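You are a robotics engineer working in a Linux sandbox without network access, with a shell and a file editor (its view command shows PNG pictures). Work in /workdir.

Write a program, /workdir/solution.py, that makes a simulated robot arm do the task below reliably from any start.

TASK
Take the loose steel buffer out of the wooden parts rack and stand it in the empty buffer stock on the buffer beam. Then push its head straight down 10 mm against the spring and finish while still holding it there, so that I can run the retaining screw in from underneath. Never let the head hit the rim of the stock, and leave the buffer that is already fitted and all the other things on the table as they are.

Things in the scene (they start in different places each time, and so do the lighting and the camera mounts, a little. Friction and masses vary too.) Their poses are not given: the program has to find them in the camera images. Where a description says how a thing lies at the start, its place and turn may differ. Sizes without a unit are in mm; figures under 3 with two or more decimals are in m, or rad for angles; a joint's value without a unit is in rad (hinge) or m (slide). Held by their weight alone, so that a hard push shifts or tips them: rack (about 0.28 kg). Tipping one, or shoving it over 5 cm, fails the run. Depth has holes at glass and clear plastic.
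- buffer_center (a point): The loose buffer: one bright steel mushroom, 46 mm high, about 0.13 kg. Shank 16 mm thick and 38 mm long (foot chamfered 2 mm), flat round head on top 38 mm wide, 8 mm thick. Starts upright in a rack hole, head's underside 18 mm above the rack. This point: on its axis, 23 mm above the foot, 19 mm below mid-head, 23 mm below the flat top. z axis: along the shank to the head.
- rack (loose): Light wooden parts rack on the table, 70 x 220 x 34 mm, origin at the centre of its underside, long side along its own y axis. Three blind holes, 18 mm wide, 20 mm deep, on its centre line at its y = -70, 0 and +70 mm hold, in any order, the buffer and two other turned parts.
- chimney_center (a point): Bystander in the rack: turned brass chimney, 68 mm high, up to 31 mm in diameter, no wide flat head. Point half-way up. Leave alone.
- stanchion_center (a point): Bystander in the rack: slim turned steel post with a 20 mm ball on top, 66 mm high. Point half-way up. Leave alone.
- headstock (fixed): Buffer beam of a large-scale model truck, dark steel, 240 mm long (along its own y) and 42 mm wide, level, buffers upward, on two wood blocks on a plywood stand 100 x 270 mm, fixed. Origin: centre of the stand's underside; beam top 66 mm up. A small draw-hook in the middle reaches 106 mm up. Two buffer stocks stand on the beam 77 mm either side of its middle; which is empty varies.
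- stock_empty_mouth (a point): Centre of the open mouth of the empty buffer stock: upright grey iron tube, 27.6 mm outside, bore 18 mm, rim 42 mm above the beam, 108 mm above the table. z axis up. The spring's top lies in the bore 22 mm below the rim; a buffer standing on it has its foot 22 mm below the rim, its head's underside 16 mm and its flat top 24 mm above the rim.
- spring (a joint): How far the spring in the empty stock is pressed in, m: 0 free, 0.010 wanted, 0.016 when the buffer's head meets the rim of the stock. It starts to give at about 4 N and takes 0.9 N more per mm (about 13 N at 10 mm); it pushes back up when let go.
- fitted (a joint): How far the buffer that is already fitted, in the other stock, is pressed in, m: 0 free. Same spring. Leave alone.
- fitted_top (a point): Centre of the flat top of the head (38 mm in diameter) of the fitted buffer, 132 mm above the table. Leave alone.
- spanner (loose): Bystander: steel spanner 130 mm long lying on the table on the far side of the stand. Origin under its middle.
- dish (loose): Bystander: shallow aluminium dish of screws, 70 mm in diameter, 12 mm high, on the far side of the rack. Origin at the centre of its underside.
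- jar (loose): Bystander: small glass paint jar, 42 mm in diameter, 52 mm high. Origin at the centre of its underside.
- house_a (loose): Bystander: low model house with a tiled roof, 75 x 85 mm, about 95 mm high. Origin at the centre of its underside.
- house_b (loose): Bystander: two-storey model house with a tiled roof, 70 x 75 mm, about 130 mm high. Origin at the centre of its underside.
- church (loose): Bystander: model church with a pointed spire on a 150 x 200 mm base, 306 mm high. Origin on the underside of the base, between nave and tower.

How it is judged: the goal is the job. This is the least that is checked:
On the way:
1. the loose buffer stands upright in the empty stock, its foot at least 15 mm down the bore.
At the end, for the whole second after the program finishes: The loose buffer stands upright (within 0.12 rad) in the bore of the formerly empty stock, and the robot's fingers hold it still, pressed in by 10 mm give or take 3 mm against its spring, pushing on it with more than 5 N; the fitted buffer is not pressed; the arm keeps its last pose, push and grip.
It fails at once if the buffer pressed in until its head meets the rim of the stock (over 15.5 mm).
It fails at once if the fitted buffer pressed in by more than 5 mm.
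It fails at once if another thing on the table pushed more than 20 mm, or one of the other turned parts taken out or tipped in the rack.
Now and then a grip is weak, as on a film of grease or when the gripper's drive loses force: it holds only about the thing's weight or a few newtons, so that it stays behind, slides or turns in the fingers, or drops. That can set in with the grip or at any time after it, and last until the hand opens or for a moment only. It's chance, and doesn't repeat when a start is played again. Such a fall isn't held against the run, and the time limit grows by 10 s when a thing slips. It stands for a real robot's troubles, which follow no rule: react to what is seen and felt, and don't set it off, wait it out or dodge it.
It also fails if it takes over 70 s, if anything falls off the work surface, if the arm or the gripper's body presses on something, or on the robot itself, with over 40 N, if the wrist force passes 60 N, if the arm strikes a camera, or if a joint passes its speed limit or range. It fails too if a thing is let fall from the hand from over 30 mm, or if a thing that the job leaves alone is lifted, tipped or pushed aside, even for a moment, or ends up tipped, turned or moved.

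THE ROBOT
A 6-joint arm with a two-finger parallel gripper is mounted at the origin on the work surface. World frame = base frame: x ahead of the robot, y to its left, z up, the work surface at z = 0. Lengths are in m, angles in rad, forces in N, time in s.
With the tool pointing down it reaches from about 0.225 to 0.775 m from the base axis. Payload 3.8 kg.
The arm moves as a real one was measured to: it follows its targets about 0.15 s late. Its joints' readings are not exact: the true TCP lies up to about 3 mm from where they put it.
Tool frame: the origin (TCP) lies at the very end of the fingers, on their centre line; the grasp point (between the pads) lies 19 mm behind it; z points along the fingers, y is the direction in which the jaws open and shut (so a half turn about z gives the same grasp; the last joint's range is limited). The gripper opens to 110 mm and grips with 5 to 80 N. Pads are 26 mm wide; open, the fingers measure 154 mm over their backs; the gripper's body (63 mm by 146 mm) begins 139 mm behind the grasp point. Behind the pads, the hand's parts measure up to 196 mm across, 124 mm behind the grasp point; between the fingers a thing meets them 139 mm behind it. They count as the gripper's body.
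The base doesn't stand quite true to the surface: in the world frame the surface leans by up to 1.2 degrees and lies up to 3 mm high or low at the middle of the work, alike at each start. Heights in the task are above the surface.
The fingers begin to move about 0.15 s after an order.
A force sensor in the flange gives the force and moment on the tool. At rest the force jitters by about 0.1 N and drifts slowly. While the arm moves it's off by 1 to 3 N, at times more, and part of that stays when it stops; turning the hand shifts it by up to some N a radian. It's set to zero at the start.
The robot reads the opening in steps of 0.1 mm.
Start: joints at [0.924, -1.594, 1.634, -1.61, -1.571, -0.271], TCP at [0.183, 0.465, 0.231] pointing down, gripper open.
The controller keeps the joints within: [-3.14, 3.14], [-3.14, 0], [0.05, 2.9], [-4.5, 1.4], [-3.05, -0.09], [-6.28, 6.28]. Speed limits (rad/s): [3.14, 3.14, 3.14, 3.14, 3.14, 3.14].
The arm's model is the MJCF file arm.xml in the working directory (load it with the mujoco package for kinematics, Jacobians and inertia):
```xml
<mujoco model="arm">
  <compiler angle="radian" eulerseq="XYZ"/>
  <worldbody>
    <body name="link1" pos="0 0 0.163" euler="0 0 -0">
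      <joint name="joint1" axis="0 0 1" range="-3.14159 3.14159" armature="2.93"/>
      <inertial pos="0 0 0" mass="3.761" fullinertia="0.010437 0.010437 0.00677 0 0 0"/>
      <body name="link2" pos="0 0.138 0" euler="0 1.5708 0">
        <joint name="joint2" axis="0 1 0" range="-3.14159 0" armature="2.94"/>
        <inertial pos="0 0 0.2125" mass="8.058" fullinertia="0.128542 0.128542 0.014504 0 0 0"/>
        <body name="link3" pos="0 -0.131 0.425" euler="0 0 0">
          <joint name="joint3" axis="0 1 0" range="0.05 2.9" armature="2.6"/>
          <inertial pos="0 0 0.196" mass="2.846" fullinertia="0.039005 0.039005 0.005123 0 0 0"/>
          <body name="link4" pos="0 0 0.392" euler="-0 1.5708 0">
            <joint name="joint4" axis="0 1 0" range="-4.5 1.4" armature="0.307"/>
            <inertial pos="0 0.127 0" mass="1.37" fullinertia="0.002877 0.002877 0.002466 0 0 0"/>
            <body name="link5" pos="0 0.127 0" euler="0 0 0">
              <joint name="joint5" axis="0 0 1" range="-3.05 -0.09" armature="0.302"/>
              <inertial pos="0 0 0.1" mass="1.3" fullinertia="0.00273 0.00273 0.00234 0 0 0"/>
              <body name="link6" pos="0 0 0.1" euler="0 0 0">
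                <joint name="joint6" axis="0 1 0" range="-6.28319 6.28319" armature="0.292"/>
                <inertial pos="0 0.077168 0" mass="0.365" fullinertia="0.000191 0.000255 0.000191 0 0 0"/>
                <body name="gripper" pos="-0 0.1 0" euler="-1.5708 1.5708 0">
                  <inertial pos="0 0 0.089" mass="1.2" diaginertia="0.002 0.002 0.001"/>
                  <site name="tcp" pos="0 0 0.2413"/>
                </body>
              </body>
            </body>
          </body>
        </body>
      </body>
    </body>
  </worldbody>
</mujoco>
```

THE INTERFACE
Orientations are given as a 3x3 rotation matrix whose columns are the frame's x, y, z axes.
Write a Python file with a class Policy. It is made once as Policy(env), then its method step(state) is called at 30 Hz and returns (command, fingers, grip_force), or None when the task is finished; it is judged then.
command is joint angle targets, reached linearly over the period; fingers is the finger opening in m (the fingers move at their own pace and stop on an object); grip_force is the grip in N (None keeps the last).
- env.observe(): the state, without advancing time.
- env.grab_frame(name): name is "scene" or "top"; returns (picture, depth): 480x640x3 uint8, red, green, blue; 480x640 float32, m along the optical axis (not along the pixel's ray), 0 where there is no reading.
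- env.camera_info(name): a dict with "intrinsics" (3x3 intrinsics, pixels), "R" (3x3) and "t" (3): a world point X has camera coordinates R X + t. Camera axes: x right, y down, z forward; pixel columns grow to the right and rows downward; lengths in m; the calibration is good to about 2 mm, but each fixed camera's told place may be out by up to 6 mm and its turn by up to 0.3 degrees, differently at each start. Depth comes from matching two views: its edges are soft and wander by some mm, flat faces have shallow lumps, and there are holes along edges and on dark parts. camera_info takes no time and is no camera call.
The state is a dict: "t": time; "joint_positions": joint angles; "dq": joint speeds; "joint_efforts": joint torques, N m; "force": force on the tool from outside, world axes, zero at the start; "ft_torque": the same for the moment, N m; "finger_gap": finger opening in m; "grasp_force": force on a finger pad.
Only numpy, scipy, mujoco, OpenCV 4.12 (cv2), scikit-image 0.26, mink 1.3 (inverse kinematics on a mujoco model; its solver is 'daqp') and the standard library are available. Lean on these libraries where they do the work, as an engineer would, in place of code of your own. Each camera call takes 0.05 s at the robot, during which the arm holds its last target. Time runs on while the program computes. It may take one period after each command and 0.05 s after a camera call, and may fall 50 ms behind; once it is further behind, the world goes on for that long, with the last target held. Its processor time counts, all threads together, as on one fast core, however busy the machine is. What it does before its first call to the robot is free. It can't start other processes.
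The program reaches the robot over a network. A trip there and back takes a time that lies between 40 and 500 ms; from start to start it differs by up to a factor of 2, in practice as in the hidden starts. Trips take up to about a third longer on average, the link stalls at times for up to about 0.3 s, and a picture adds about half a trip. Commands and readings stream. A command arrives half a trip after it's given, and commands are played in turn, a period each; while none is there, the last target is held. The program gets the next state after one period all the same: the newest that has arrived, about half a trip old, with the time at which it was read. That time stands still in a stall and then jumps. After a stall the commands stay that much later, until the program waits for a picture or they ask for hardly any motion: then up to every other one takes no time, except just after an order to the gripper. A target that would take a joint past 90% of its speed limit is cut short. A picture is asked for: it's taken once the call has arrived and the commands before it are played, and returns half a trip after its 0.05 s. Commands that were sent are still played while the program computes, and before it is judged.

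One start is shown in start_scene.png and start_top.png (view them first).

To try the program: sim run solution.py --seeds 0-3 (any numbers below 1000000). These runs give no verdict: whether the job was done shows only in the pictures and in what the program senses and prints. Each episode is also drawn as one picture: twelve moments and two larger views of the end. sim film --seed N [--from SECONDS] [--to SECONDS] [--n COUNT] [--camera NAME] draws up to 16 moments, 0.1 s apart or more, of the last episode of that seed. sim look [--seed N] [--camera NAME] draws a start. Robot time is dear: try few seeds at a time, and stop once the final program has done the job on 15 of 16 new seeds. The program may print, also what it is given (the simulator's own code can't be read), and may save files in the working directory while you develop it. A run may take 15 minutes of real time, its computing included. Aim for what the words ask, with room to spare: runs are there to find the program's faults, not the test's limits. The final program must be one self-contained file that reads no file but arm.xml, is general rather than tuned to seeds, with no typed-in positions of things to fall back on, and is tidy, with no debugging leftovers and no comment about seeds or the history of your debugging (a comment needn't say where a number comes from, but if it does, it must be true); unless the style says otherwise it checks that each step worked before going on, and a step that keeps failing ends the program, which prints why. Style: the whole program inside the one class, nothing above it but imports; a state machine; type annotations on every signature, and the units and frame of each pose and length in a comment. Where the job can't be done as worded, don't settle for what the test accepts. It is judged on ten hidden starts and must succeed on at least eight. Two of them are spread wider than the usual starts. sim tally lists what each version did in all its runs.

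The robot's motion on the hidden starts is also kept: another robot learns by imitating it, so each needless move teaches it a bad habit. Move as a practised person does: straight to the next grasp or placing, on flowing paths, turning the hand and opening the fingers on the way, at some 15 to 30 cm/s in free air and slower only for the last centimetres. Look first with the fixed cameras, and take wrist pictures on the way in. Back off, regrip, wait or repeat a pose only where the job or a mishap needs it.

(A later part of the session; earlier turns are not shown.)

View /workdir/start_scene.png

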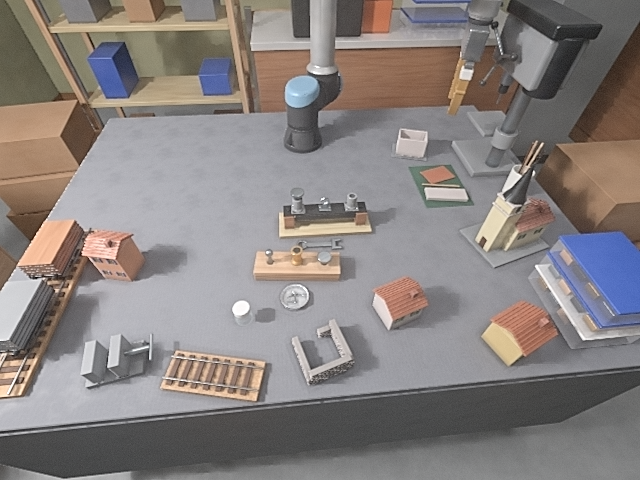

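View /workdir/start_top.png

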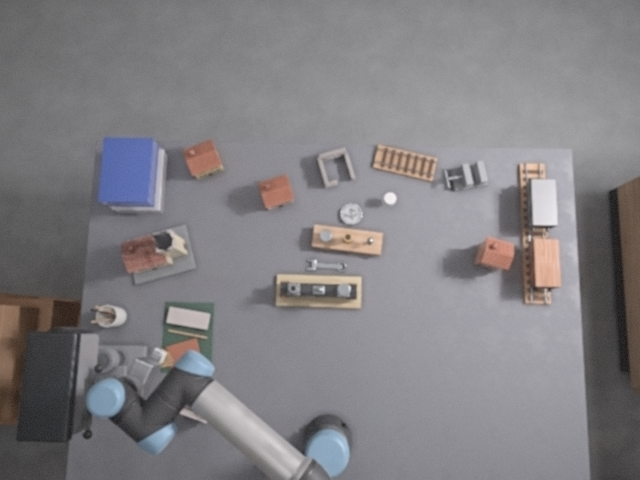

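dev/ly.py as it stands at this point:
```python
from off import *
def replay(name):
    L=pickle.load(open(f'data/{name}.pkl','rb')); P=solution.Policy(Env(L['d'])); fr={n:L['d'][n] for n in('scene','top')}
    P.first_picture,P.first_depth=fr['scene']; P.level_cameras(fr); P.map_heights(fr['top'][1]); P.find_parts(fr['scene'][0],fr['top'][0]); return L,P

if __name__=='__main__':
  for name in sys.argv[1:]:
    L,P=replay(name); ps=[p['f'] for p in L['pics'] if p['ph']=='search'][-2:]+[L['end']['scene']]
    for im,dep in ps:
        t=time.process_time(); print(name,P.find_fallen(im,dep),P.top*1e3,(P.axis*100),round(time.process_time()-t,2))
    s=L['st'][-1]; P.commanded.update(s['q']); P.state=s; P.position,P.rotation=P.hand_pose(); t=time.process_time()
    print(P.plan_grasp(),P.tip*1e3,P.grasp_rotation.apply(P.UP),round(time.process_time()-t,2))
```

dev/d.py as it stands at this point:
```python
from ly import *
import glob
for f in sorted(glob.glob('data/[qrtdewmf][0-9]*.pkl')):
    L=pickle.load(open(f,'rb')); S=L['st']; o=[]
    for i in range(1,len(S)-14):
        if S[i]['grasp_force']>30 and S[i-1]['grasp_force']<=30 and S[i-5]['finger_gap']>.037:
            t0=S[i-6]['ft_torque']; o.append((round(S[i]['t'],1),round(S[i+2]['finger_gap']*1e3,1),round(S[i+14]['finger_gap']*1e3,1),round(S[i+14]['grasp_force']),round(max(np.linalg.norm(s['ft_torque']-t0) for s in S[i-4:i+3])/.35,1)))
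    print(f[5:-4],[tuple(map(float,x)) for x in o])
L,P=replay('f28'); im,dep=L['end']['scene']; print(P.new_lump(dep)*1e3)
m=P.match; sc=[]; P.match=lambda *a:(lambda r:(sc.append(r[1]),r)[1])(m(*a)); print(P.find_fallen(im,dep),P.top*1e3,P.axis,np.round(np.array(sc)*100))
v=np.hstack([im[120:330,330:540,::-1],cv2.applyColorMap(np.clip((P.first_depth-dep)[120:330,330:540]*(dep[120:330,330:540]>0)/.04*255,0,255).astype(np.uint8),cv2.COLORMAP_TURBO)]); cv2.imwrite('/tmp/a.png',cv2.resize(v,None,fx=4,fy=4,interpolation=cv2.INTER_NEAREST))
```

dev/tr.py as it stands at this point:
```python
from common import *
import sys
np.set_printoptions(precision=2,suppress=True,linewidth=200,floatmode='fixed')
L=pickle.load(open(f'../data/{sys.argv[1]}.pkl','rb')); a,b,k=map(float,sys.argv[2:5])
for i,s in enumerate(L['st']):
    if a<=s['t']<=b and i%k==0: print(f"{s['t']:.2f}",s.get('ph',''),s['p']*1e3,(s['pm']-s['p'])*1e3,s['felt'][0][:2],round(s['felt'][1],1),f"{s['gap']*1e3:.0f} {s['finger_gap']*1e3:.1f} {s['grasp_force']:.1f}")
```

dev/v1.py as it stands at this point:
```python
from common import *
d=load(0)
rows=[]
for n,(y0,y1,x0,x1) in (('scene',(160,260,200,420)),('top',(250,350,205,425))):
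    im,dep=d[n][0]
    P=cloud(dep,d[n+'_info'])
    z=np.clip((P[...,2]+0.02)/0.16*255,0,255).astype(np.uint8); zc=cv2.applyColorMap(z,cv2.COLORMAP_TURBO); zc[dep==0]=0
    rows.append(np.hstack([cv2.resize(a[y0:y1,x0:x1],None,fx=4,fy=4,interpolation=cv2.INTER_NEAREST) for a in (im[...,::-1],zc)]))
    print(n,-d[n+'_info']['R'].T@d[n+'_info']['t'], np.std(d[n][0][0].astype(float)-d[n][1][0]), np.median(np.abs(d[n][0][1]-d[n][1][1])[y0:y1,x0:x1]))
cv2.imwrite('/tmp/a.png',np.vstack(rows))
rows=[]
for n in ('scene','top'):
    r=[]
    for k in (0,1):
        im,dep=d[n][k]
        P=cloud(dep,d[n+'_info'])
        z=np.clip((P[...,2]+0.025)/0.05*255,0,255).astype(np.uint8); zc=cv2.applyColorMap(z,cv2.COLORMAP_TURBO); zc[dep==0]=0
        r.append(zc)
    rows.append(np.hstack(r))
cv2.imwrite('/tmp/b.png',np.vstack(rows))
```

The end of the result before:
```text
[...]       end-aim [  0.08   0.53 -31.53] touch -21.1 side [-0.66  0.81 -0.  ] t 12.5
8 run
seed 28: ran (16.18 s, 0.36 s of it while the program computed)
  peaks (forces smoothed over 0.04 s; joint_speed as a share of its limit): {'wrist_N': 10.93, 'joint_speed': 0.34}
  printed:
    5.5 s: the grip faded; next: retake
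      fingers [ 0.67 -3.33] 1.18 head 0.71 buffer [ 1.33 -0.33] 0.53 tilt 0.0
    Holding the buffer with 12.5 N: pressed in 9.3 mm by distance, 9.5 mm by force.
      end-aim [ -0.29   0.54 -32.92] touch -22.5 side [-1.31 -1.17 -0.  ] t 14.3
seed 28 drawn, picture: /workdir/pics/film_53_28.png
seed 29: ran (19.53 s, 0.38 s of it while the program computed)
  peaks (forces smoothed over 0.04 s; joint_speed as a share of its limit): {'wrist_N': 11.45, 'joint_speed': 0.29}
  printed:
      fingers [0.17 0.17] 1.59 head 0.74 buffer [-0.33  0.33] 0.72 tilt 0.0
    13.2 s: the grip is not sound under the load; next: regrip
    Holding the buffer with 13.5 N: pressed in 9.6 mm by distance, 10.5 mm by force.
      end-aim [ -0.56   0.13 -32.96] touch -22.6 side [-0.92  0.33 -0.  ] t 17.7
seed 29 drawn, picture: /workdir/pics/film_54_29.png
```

```bash
cd /workdir; cat > dev/d.py <<'E'
from ly import *
T=[]
for n in sys.argv[1:]:
    L,P=replay(n); a=L['d']['scene'][0]; b=L['end']['scene'][0]
    rest=P.heights; _,c,al=P.find_bar(rest,.07,.22,.02,.075); o=[]
    sh=lambda im:-cv2.cvtColor(im,7).astype(np.float32)
    u,v=P.project('scene',c+.03*P.UP).astype(int)
    d=np.clip((b.astype(int)-a)*2+128,0,255).astype(np.uint8)
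    T.append(cv2.resize(d[v-40:v+40,u-60:u+60,::-1],None,fx=3,fy=3))
sheet(T,4,'/tmp/b.png')
T=[]
for n in ('u31','u36'):
    L,P=replay(n); m=[]; f=P.match; P.match=lambda v,p,*a:(lambda r:(m.append((v[0],p,*r)),r)[1])(f(v,p,*a)); P.find_parts(L['d']['scene'][0],L['d']['top'][0])
    print(m[0][2:],P.top*1e3,P.mouth*1e3,P.camera_to_arm*1e3)
    T+=[tile(m[0],12,16),tile(L['m'][0],32,6)]+[tile(x,24,8) for x in L['m'][1:]]
sheet(T,4)
E
python dev/d.py u30 u31 u32 u33 u34 u35 u36 u37; cd dev; python tr.py u31 6 12.4 3
```

View /tmp/a.png

View /tmp/b.png

```text
(array([-0.5,  0. ]), 0.7478096948191524) [613.9 220.4  60. ] [ 546.3 -296.   108. ] [0.7 1.3 0. ]
(array([ 0.8, -0.3]), 0.899680322541131) [ 430.5 -272.6   60. ] [544.9 338.6 108. ] [ 0.5 -2.8  0. ]
6.09 carry [600.95 106.94 165.54] [  9.89  73.19 -35.14] [-0.03  0.11] -1.9 20 33.1 40.0
6.18 carry [598.06  84.85 171.90] [ 10.48  77.63 -30.27] [-0.10  0.06] -2.9 20 33.1 40.0
6.28 carry [595.13  62.51 177.31] [ 10.94  81.19 -26.27] [-0.07 -0.02] -2.4 20 33.1 40.0
6.37 carry [592.18  39.99 181.90] [ 11.33  84.26 -22.89] [-0.09 -0.02] -1.1 20 33.1 40.0
6.48 carry [589.22  17.34 185.78] [ 10.97  81.49 -18.30] [-0.11 -0.07] -2.1 20 33.1 40.0
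6.58 carry [586.24  -5.41 189.01] [ 11.04  82.10 -15.48] [-0.12 -0.06] -2.0 20 33.1 40.0
6.69 carry [583.25 -28.23 191.66] [ 10.85  80.68 -12.60] [-0.12 -0.09] -2.3 20 33.1 40.0
6.79 carry [580.25 -51.11 193.76] [ 10.88  81.01 -10.41] [-0.12 -0.09] -2.3 20 33.1 40.0
6.89 carry [577.25 -74.04 195.33] [10.92 81.25 -8.37] [-0.17 -0.11] -1.4 20 33.1 40.0
6.98 carry [574.24 -96.99 196.38] [11.19 83.35 -6.67] [-0.18 -0.09] -1.6 20 33.1 40.0
7.08 carry [ 571.23 -119.96  196.91] [11.46 85.40 -4.93] [-0.17 -0.09] -3.1 20 33.1 40.0
7.17 carry [ 568.23 -142.93  196.91] [11.72 87.42 -3.11] [-0.19 -0.10] -1.4 20 33.1 40.0
7.28 carry [ 565.22 -165.90  196.33] [11.23 83.65 -0.86] [-0.21 -0.08] -0.6 20 33.1 40.0
7.38 carry [ 562.21 -188.84  195.11] [11.23 83.65  1.22] [-0.21 -0.05] -1.3 20 33.1 40.0
7.47 carry [ 559.22 -211.74  193.12] [11.48 85.50  3.54] [-0.21 -0.02] -1.3 20 33.1 40.0
7.58 carry [ 556.23 -234.52  190.16] [11.23 83.40  6.31] [-0.20 -0.05] -2.4 20 33.1 40.0
7.67 carry [ 553.30 -256.93  185.81] [11.39 84.80  9.92] [-0.22 -0.05] -0.4 20 33.1 40.0
7.78 carry [ 550.70 -276.76  179.70] [10.74 79.81 14.38] [-0.25 -0.05] -1.7 20 33.1 40.0
7.88 carry [ 548.98 -289.91  172.21] [ 9.48 70.11 19.55] [-0.23 -0.05] -1.9 20 33.1 40.0
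7.99 carry [ 548.40 -294.29  165.84] [ 6.86 50.05 22.06] [-0.27 -0.17] 0.5 20 33.1 40.0
8.05 carry [ 548.36 -294.63  163.63] [ 5.24 37.82 21.42] [-0.28 -0.34] -0.1 20 33.1 40.0
8.19 align [ 548.36 -294.64  163.48] [ 1.85 13.28 12.49] [-0.31 -0.70] -0.9 20 33.1 40.0
8.28 align [ 548.36 -294.64  163.48] [0.56 4.87 6.33] [-0.34 -0.59] -1.9 20 33.1 40.0
8.78 insert [ 548.30 -294.62  163.26] [-0.02  0.05  0.06] [-0.27 -0.04] -1.2 20 33.1 40.0
8.87 insert [ 547.65 -294.46  160.80] [ 0.63 -0.12  2.52] [-0.26 -0.03] -1.6 20 33.1 40.0
8.89 insert [ 547.03 -294.30  155.47] [ 1.26 -0.28  7.86] [-0.26 -0.06] -1.2 20 33.1 40.0
8.89 insert [ 547.01 -294.29  151.74] [ 1.28 -0.28 11.59] [-0.26 -0.06] -1.2 20 33.1 40.0
9.18 insert [ 547.01 -294.29  151.06] [ 1.13 -0.25 11.75] [-0.27 -0.03] -1.5 20 33.1 40.0
9.28 insert [ 547.01 -294.29  150.31] [ 1.10 -0.25 12.34] [0.01 0.01] 0.5 20 33.1 40.0
9.38 insert [ 547.01 -294.29  149.56] [ 0.71 -0.18 11.23] [-0.01  0.01] 0.2 20 33.1 40.0
9.48 insert [ 547.01 -294.29  148.81] [ 0.21 -0.03  7.91] [-0.04  0.02] -0.2 20 33.1 40.0
9.58 insert [ 547.01 -294.29  148.06] [-0.02  0.05  5.04] [0.01 0.00] -0.8 20 33.1 40.0
9.68 insert [ 547.01 -294.29  147.31] [-0.09  0.08  3.92] [ 0.03 -0.02] -0.2 20 33.1 40.0
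9.78 insert [ 547.01 -294.29  146.56] [-0.08  0.06  3.66] [ 0.02 -0.02] 0.3 20 33.1 40.0
9.88 insert [ 547.01 -294.29  145.81] [-0.07  0.07  3.60] [-0.00  0.01] -0.2 20 33.1 40.0
9.98 insert [ 547.01 -294.29  145.06] [-0.08  0.06  3.57] [0.01 0.03] 0.2 20 33.1 40.0
10.08 insert [ 547.01 -294.29  144.31] [-0.08  0.06  3.56] [0.02 0.01] 0.0 20 33.1 40.0
10.18 insert [ 547.01 -294.29  143.56] [-0.08  0.06  3.57] [-0.00  0.00] 0.3 20 33.1 40.0
10.28 insert [ 547.01 -294.29  142.81] [-0.08  0.05  3.57] [0.00 0.01] 0.5 20 33.1 40.0
10.38 insert [ 547.01 -294.29  142.31] [-0.08  0.06  3.38] [-0.01  0.01] 0.0 20 33.1 40.0
10.47 insert [ 547.01 -294.29  141.56] [-0.07  0.07  3.44] [-0.02  0.03] 0.6 20 33.1 40.0
10.57 insert [ 547.01 -294.29  140.81] [-0.07  0.06  3.38] [-0.02 -0.01] 0.4 20 33.1 40.0
10.68 insert [ 547.01 -294.29  140.06] [-0.08  0.07  3.31] [-0.01 -0.01] 0.1 20 33.1 40.0
10.76 insert [ 547.01 -294.29  139.31] [-0.08  0.07  3.50] [-0.01 -0.02] 0.3 20 33.1 40.0
10.88 insert [ 547.01 -294.29  138.56] [-0.08  0.07  3.38] [-0.01  0.01] 0.4 20 33.1 40.0
10.98 insert [ 547.01 -294.29  137.81] [-0.08  0.06  3.32] [-0.03 -0.00] 0.3 20 33.1 40.0
11.08 insert [ 547.01 -294.29  137.06] [-0.08  0.06  3.32] [-0.02 -0.00] 0.4 20 33.1 40.0
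11.18 insert [ 547.01 -294.29  136.31] [-0.08  0.06  3.38] [-0.05  0.01] 0.7 20 33.1 40.0
11.23 insert [ 547.01 -294.29  135.56] [-0.08  0.07  3.69] [-0.04  0.01] 0.7 20 33.1 40.0
11.38 insert [ 546.95 -294.25  135.47] [ 0.16 -0.09  3.10] [-1.18  1.47] 8.9 20 33.1 40.0
11.48 insert [ 546.84 -294.17  135.47] [ 0.48 -0.30  2.89] [-1.70  1.89] 14.1 20 33.1 40.0
11.58 insert [ 546.65 -294.03  135.47] [ 0.86 -0.53  2.68] [-2.58  3.22] 20.3 20 33.1 40.0
11.68 insert [ 546.41 -293.84  135.47] [ 1.28 -0.80  2.46] [-3.18  3.92] 25.3 20 33.1 40.0
11.76 insert [ 546.15 -293.63  135.47] [ 1.60 -1.03  2.40] [-3.36  4.23] 27.1 20 33.2 40.0
11.86 insert [ 545.88 -293.43  135.47] [ 1.77 -1.20  2.38] [-3.23  3.81] 27.2 20 33.1 40.0
11.97 insert [ 545.64 -293.27  135.47] [ 1.81 -1.29  2.37] [-2.79  2.90] 26.7 20 33.1 40.0
12.01 insert [ 545.42 -293.15  135.47] [ 1.96 -1.39  2.37] [-2.64  2.58] 26.8 20 33.1 40.0
12.18 back_off [ 545.29 -293.10  135.50] [ 1.69 -1.33  2.34] [-1.87  0.92] 25.2 20 33.1 40.0
12.28 back_off [ 545.37 -293.15  136.87] [ 1.42 -1.22  0.96] [-1.54  0.26] 24.4 20 33.1 40.0
12.36 back_off [ 545.65 -293.35  141.77] [ 1.01 -0.99 -3.95] [-1.32 -0.16] 24.1 20 33.1 40.0
```

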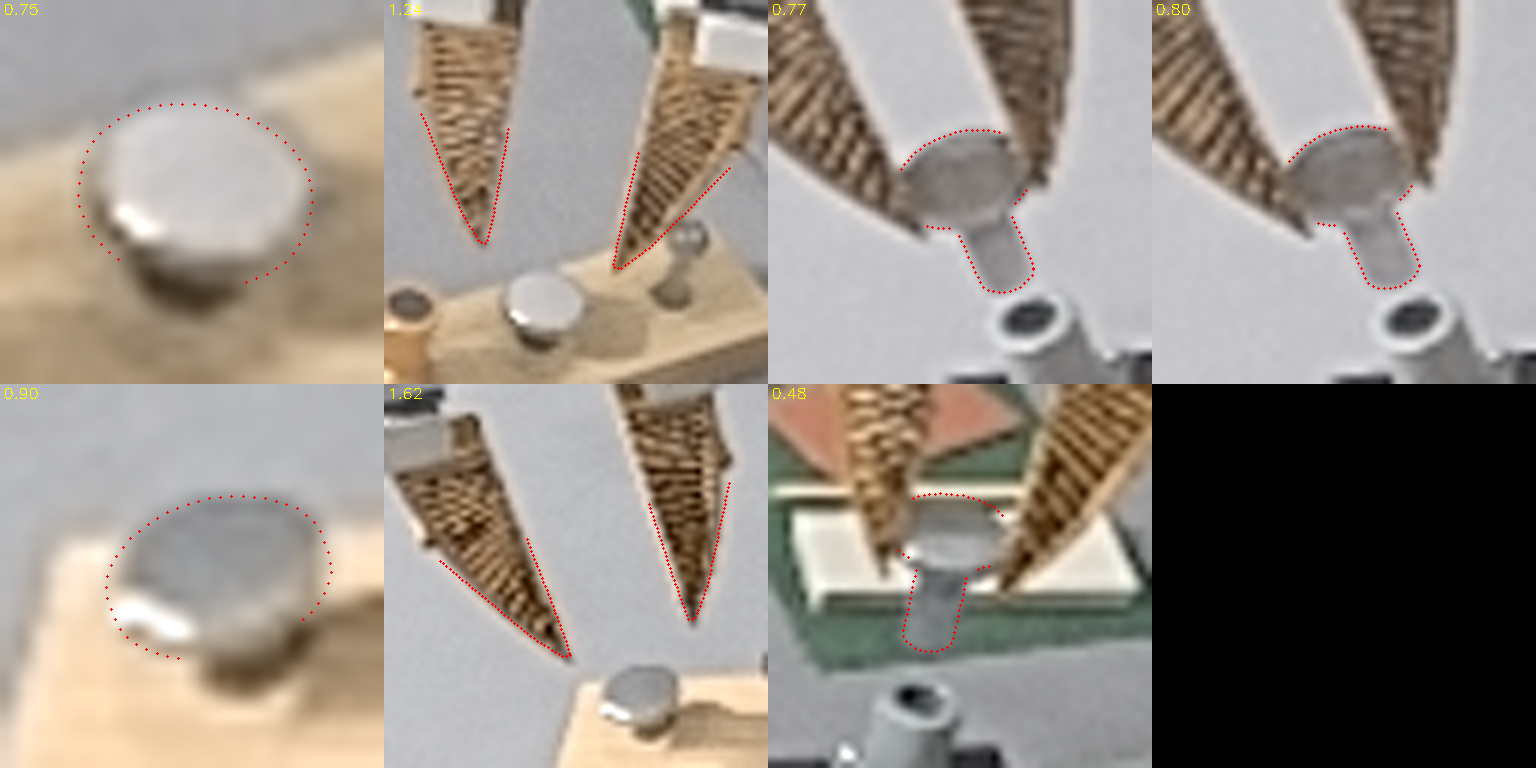

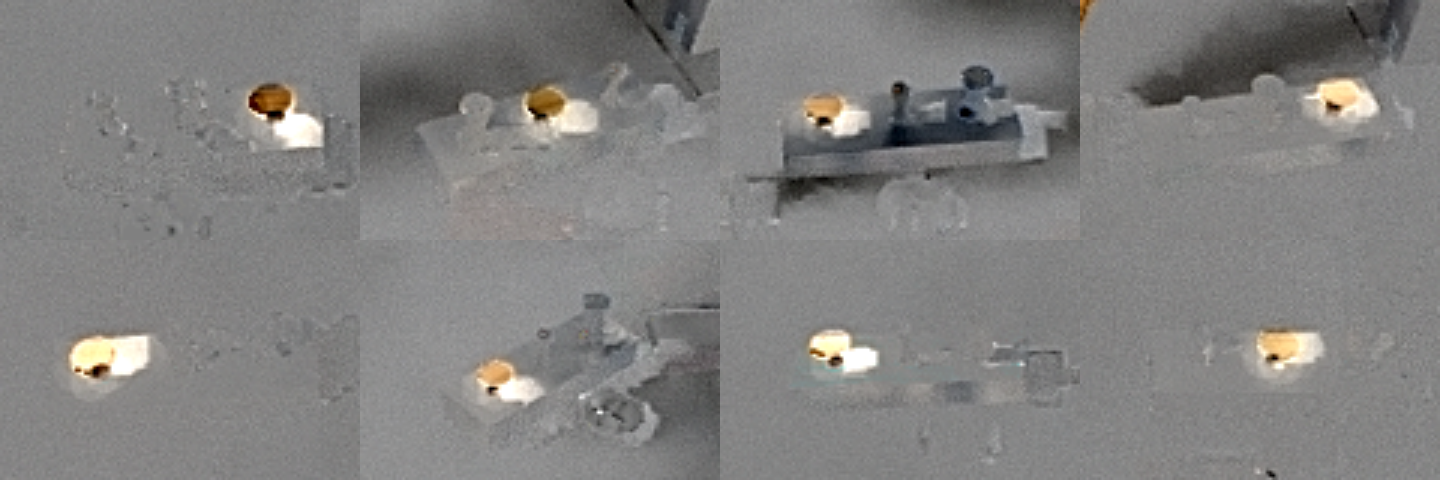

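```bash
cd /workdir; cat > dev/d.py <<'E'
from ly import *
import glob
R=[]
for f in sorted(glob.glob('data/[tuwmf][0-9]*.pkl')):
    n=f[5:-4]; L,P=replay(n); m=[]; fm=P.match; P.match=lambda v,p,*a:(lambda r:(m.append(r),r)[1])(fm(v,p,*a))
    g=L['pics'][2]; h=[p for p in L['pics'] if p['ph']=='align'][0]
    P.state=g['st']; P.__dict__.update(g['vars']); P.camera_to_arm=h['vars']['camera_to_arm'].copy(); P.sight_fingers(g['f'][0]); res=m[-1][0]
    P.state=h['st']; P.__dict__.update(h['vars']); P.misses=[]; k=len(m); P.sight_buffer(h['f'][0]); b=m[k][0]; P.sight_fingers(h['f'][0]); fs,sc=m[-1]
    print(n,'buffer',b,'fingers',fs,round(sc,2),'pre',res,'rel',b-fs,b-fs+res,round(h['st']['finger_gap']*1e3)); R.append((b[1],b[1]-fs[1],b[1]-fs[1]+res[1]))
print(np.mean(R,0),np.std(R,0).round(2).tolist())
E
python dev/d.py
```

```text
f28 buffer [ 0.2 -0.3] fingers [0.3 0.3] 1.29 pre [ 0. -1.] rel [-0.2 -0.7] [-0.2 -1.7] 33
m26 buffer [-0.8 -0.7] fingers [-0.3 -1. ] 1.36 pre [ 0.  -0.3] rel [-0.5  0.3] [-0.5  0. ] 33
m27 buffer [ 0.3 -0.5] fingers [-0.5  0.7] 1.48 pre [ 0.  -0.2] rel [ 0.8 -1.2] [ 0.8 -1.3] 29
t0 buffer [-0.5  0.3] fingers [ 0.2 -0.7] 1.25 pre [ 0.  -0.3] rel [-0.7  1. ] [-0.7  0.7] 33
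t1 buffer [ 0.3 -0.7] fingers [0.5 0. ] 1.63 pre [-0.2 -0.2] rel [-0.2 -0.7] [-0.3 -0.8] 33
u30 buffer [-0.3  0.3] fingers [-0.5  0.7] 1.32 pre [ 0.  -0.5] rel [ 0.2 -0.3] [ 0.2 -0.8] 33
u31 buffer [0.7 2.3] fingers [0. 0.] 1.4 pre [ 0.  -0.3] rel [0.7 2.3] [0.7 2. ] 33
u32 buffer [ 0.7 -0.5] fingers [-0.3 -1. ] 1.5 pre [ 0.  -0.7] rel [1.  0.5] [ 1.  -0.2] 33
u33 buffer [ 0.2 -0.5] fingers [ 0.3 -1.8] 1.25 pre [ 0.  -0.3] rel [-0.2  1.3] [-0.2  1. ] 33
u34 buffer [-0.8  0.2] fingers [-0.3 -0.8] 1.28 pre [ 0.  -0.2] rel [-0.5  1. ] [-0.5  0.8] 33
u35 buffer [ 0.  -0.3] fingers [-0.3 -0.8] 1.52 pre [ 0.  -0.3] rel [0.3 0.5] [0.3 0.2] 33
u36 buffer [-1.5  0.3] fingers [-0.8  0.8] 1.13 pre [ 0.  -0.3] rel [-0.7 -0.5] [-0.7 -0.8] 33
u37 buffer [ 0.  -0.7] fingers [ 0.2 -1.2] 1.23 pre [ 0.  -0.2] rel [-0.2  0.5] [-0.2  0.3] 33
w24 buffer [0.7 0.3] fingers [1.  0.8] 1.48 pre [ 0.  -0.7] rel [-0.3 -0.5] [-0.3 -1.2] 33
w25 buffer [-0.7 -0.2] fingers [-0.7  0.2] 1.49 pre [ 0.  -0.5] rel [ 0.  -0.3] [ 0.  -0.8] 29
w29 buffer [-0.3  0.3] fingers [0.2 0.3] 1.44 pre [0.  0.2] rel [-0.5  0. ] [-0.5  0.2] 33
[-0.   0.2 -0.2] [0.72, 0.88, 0.96]
```

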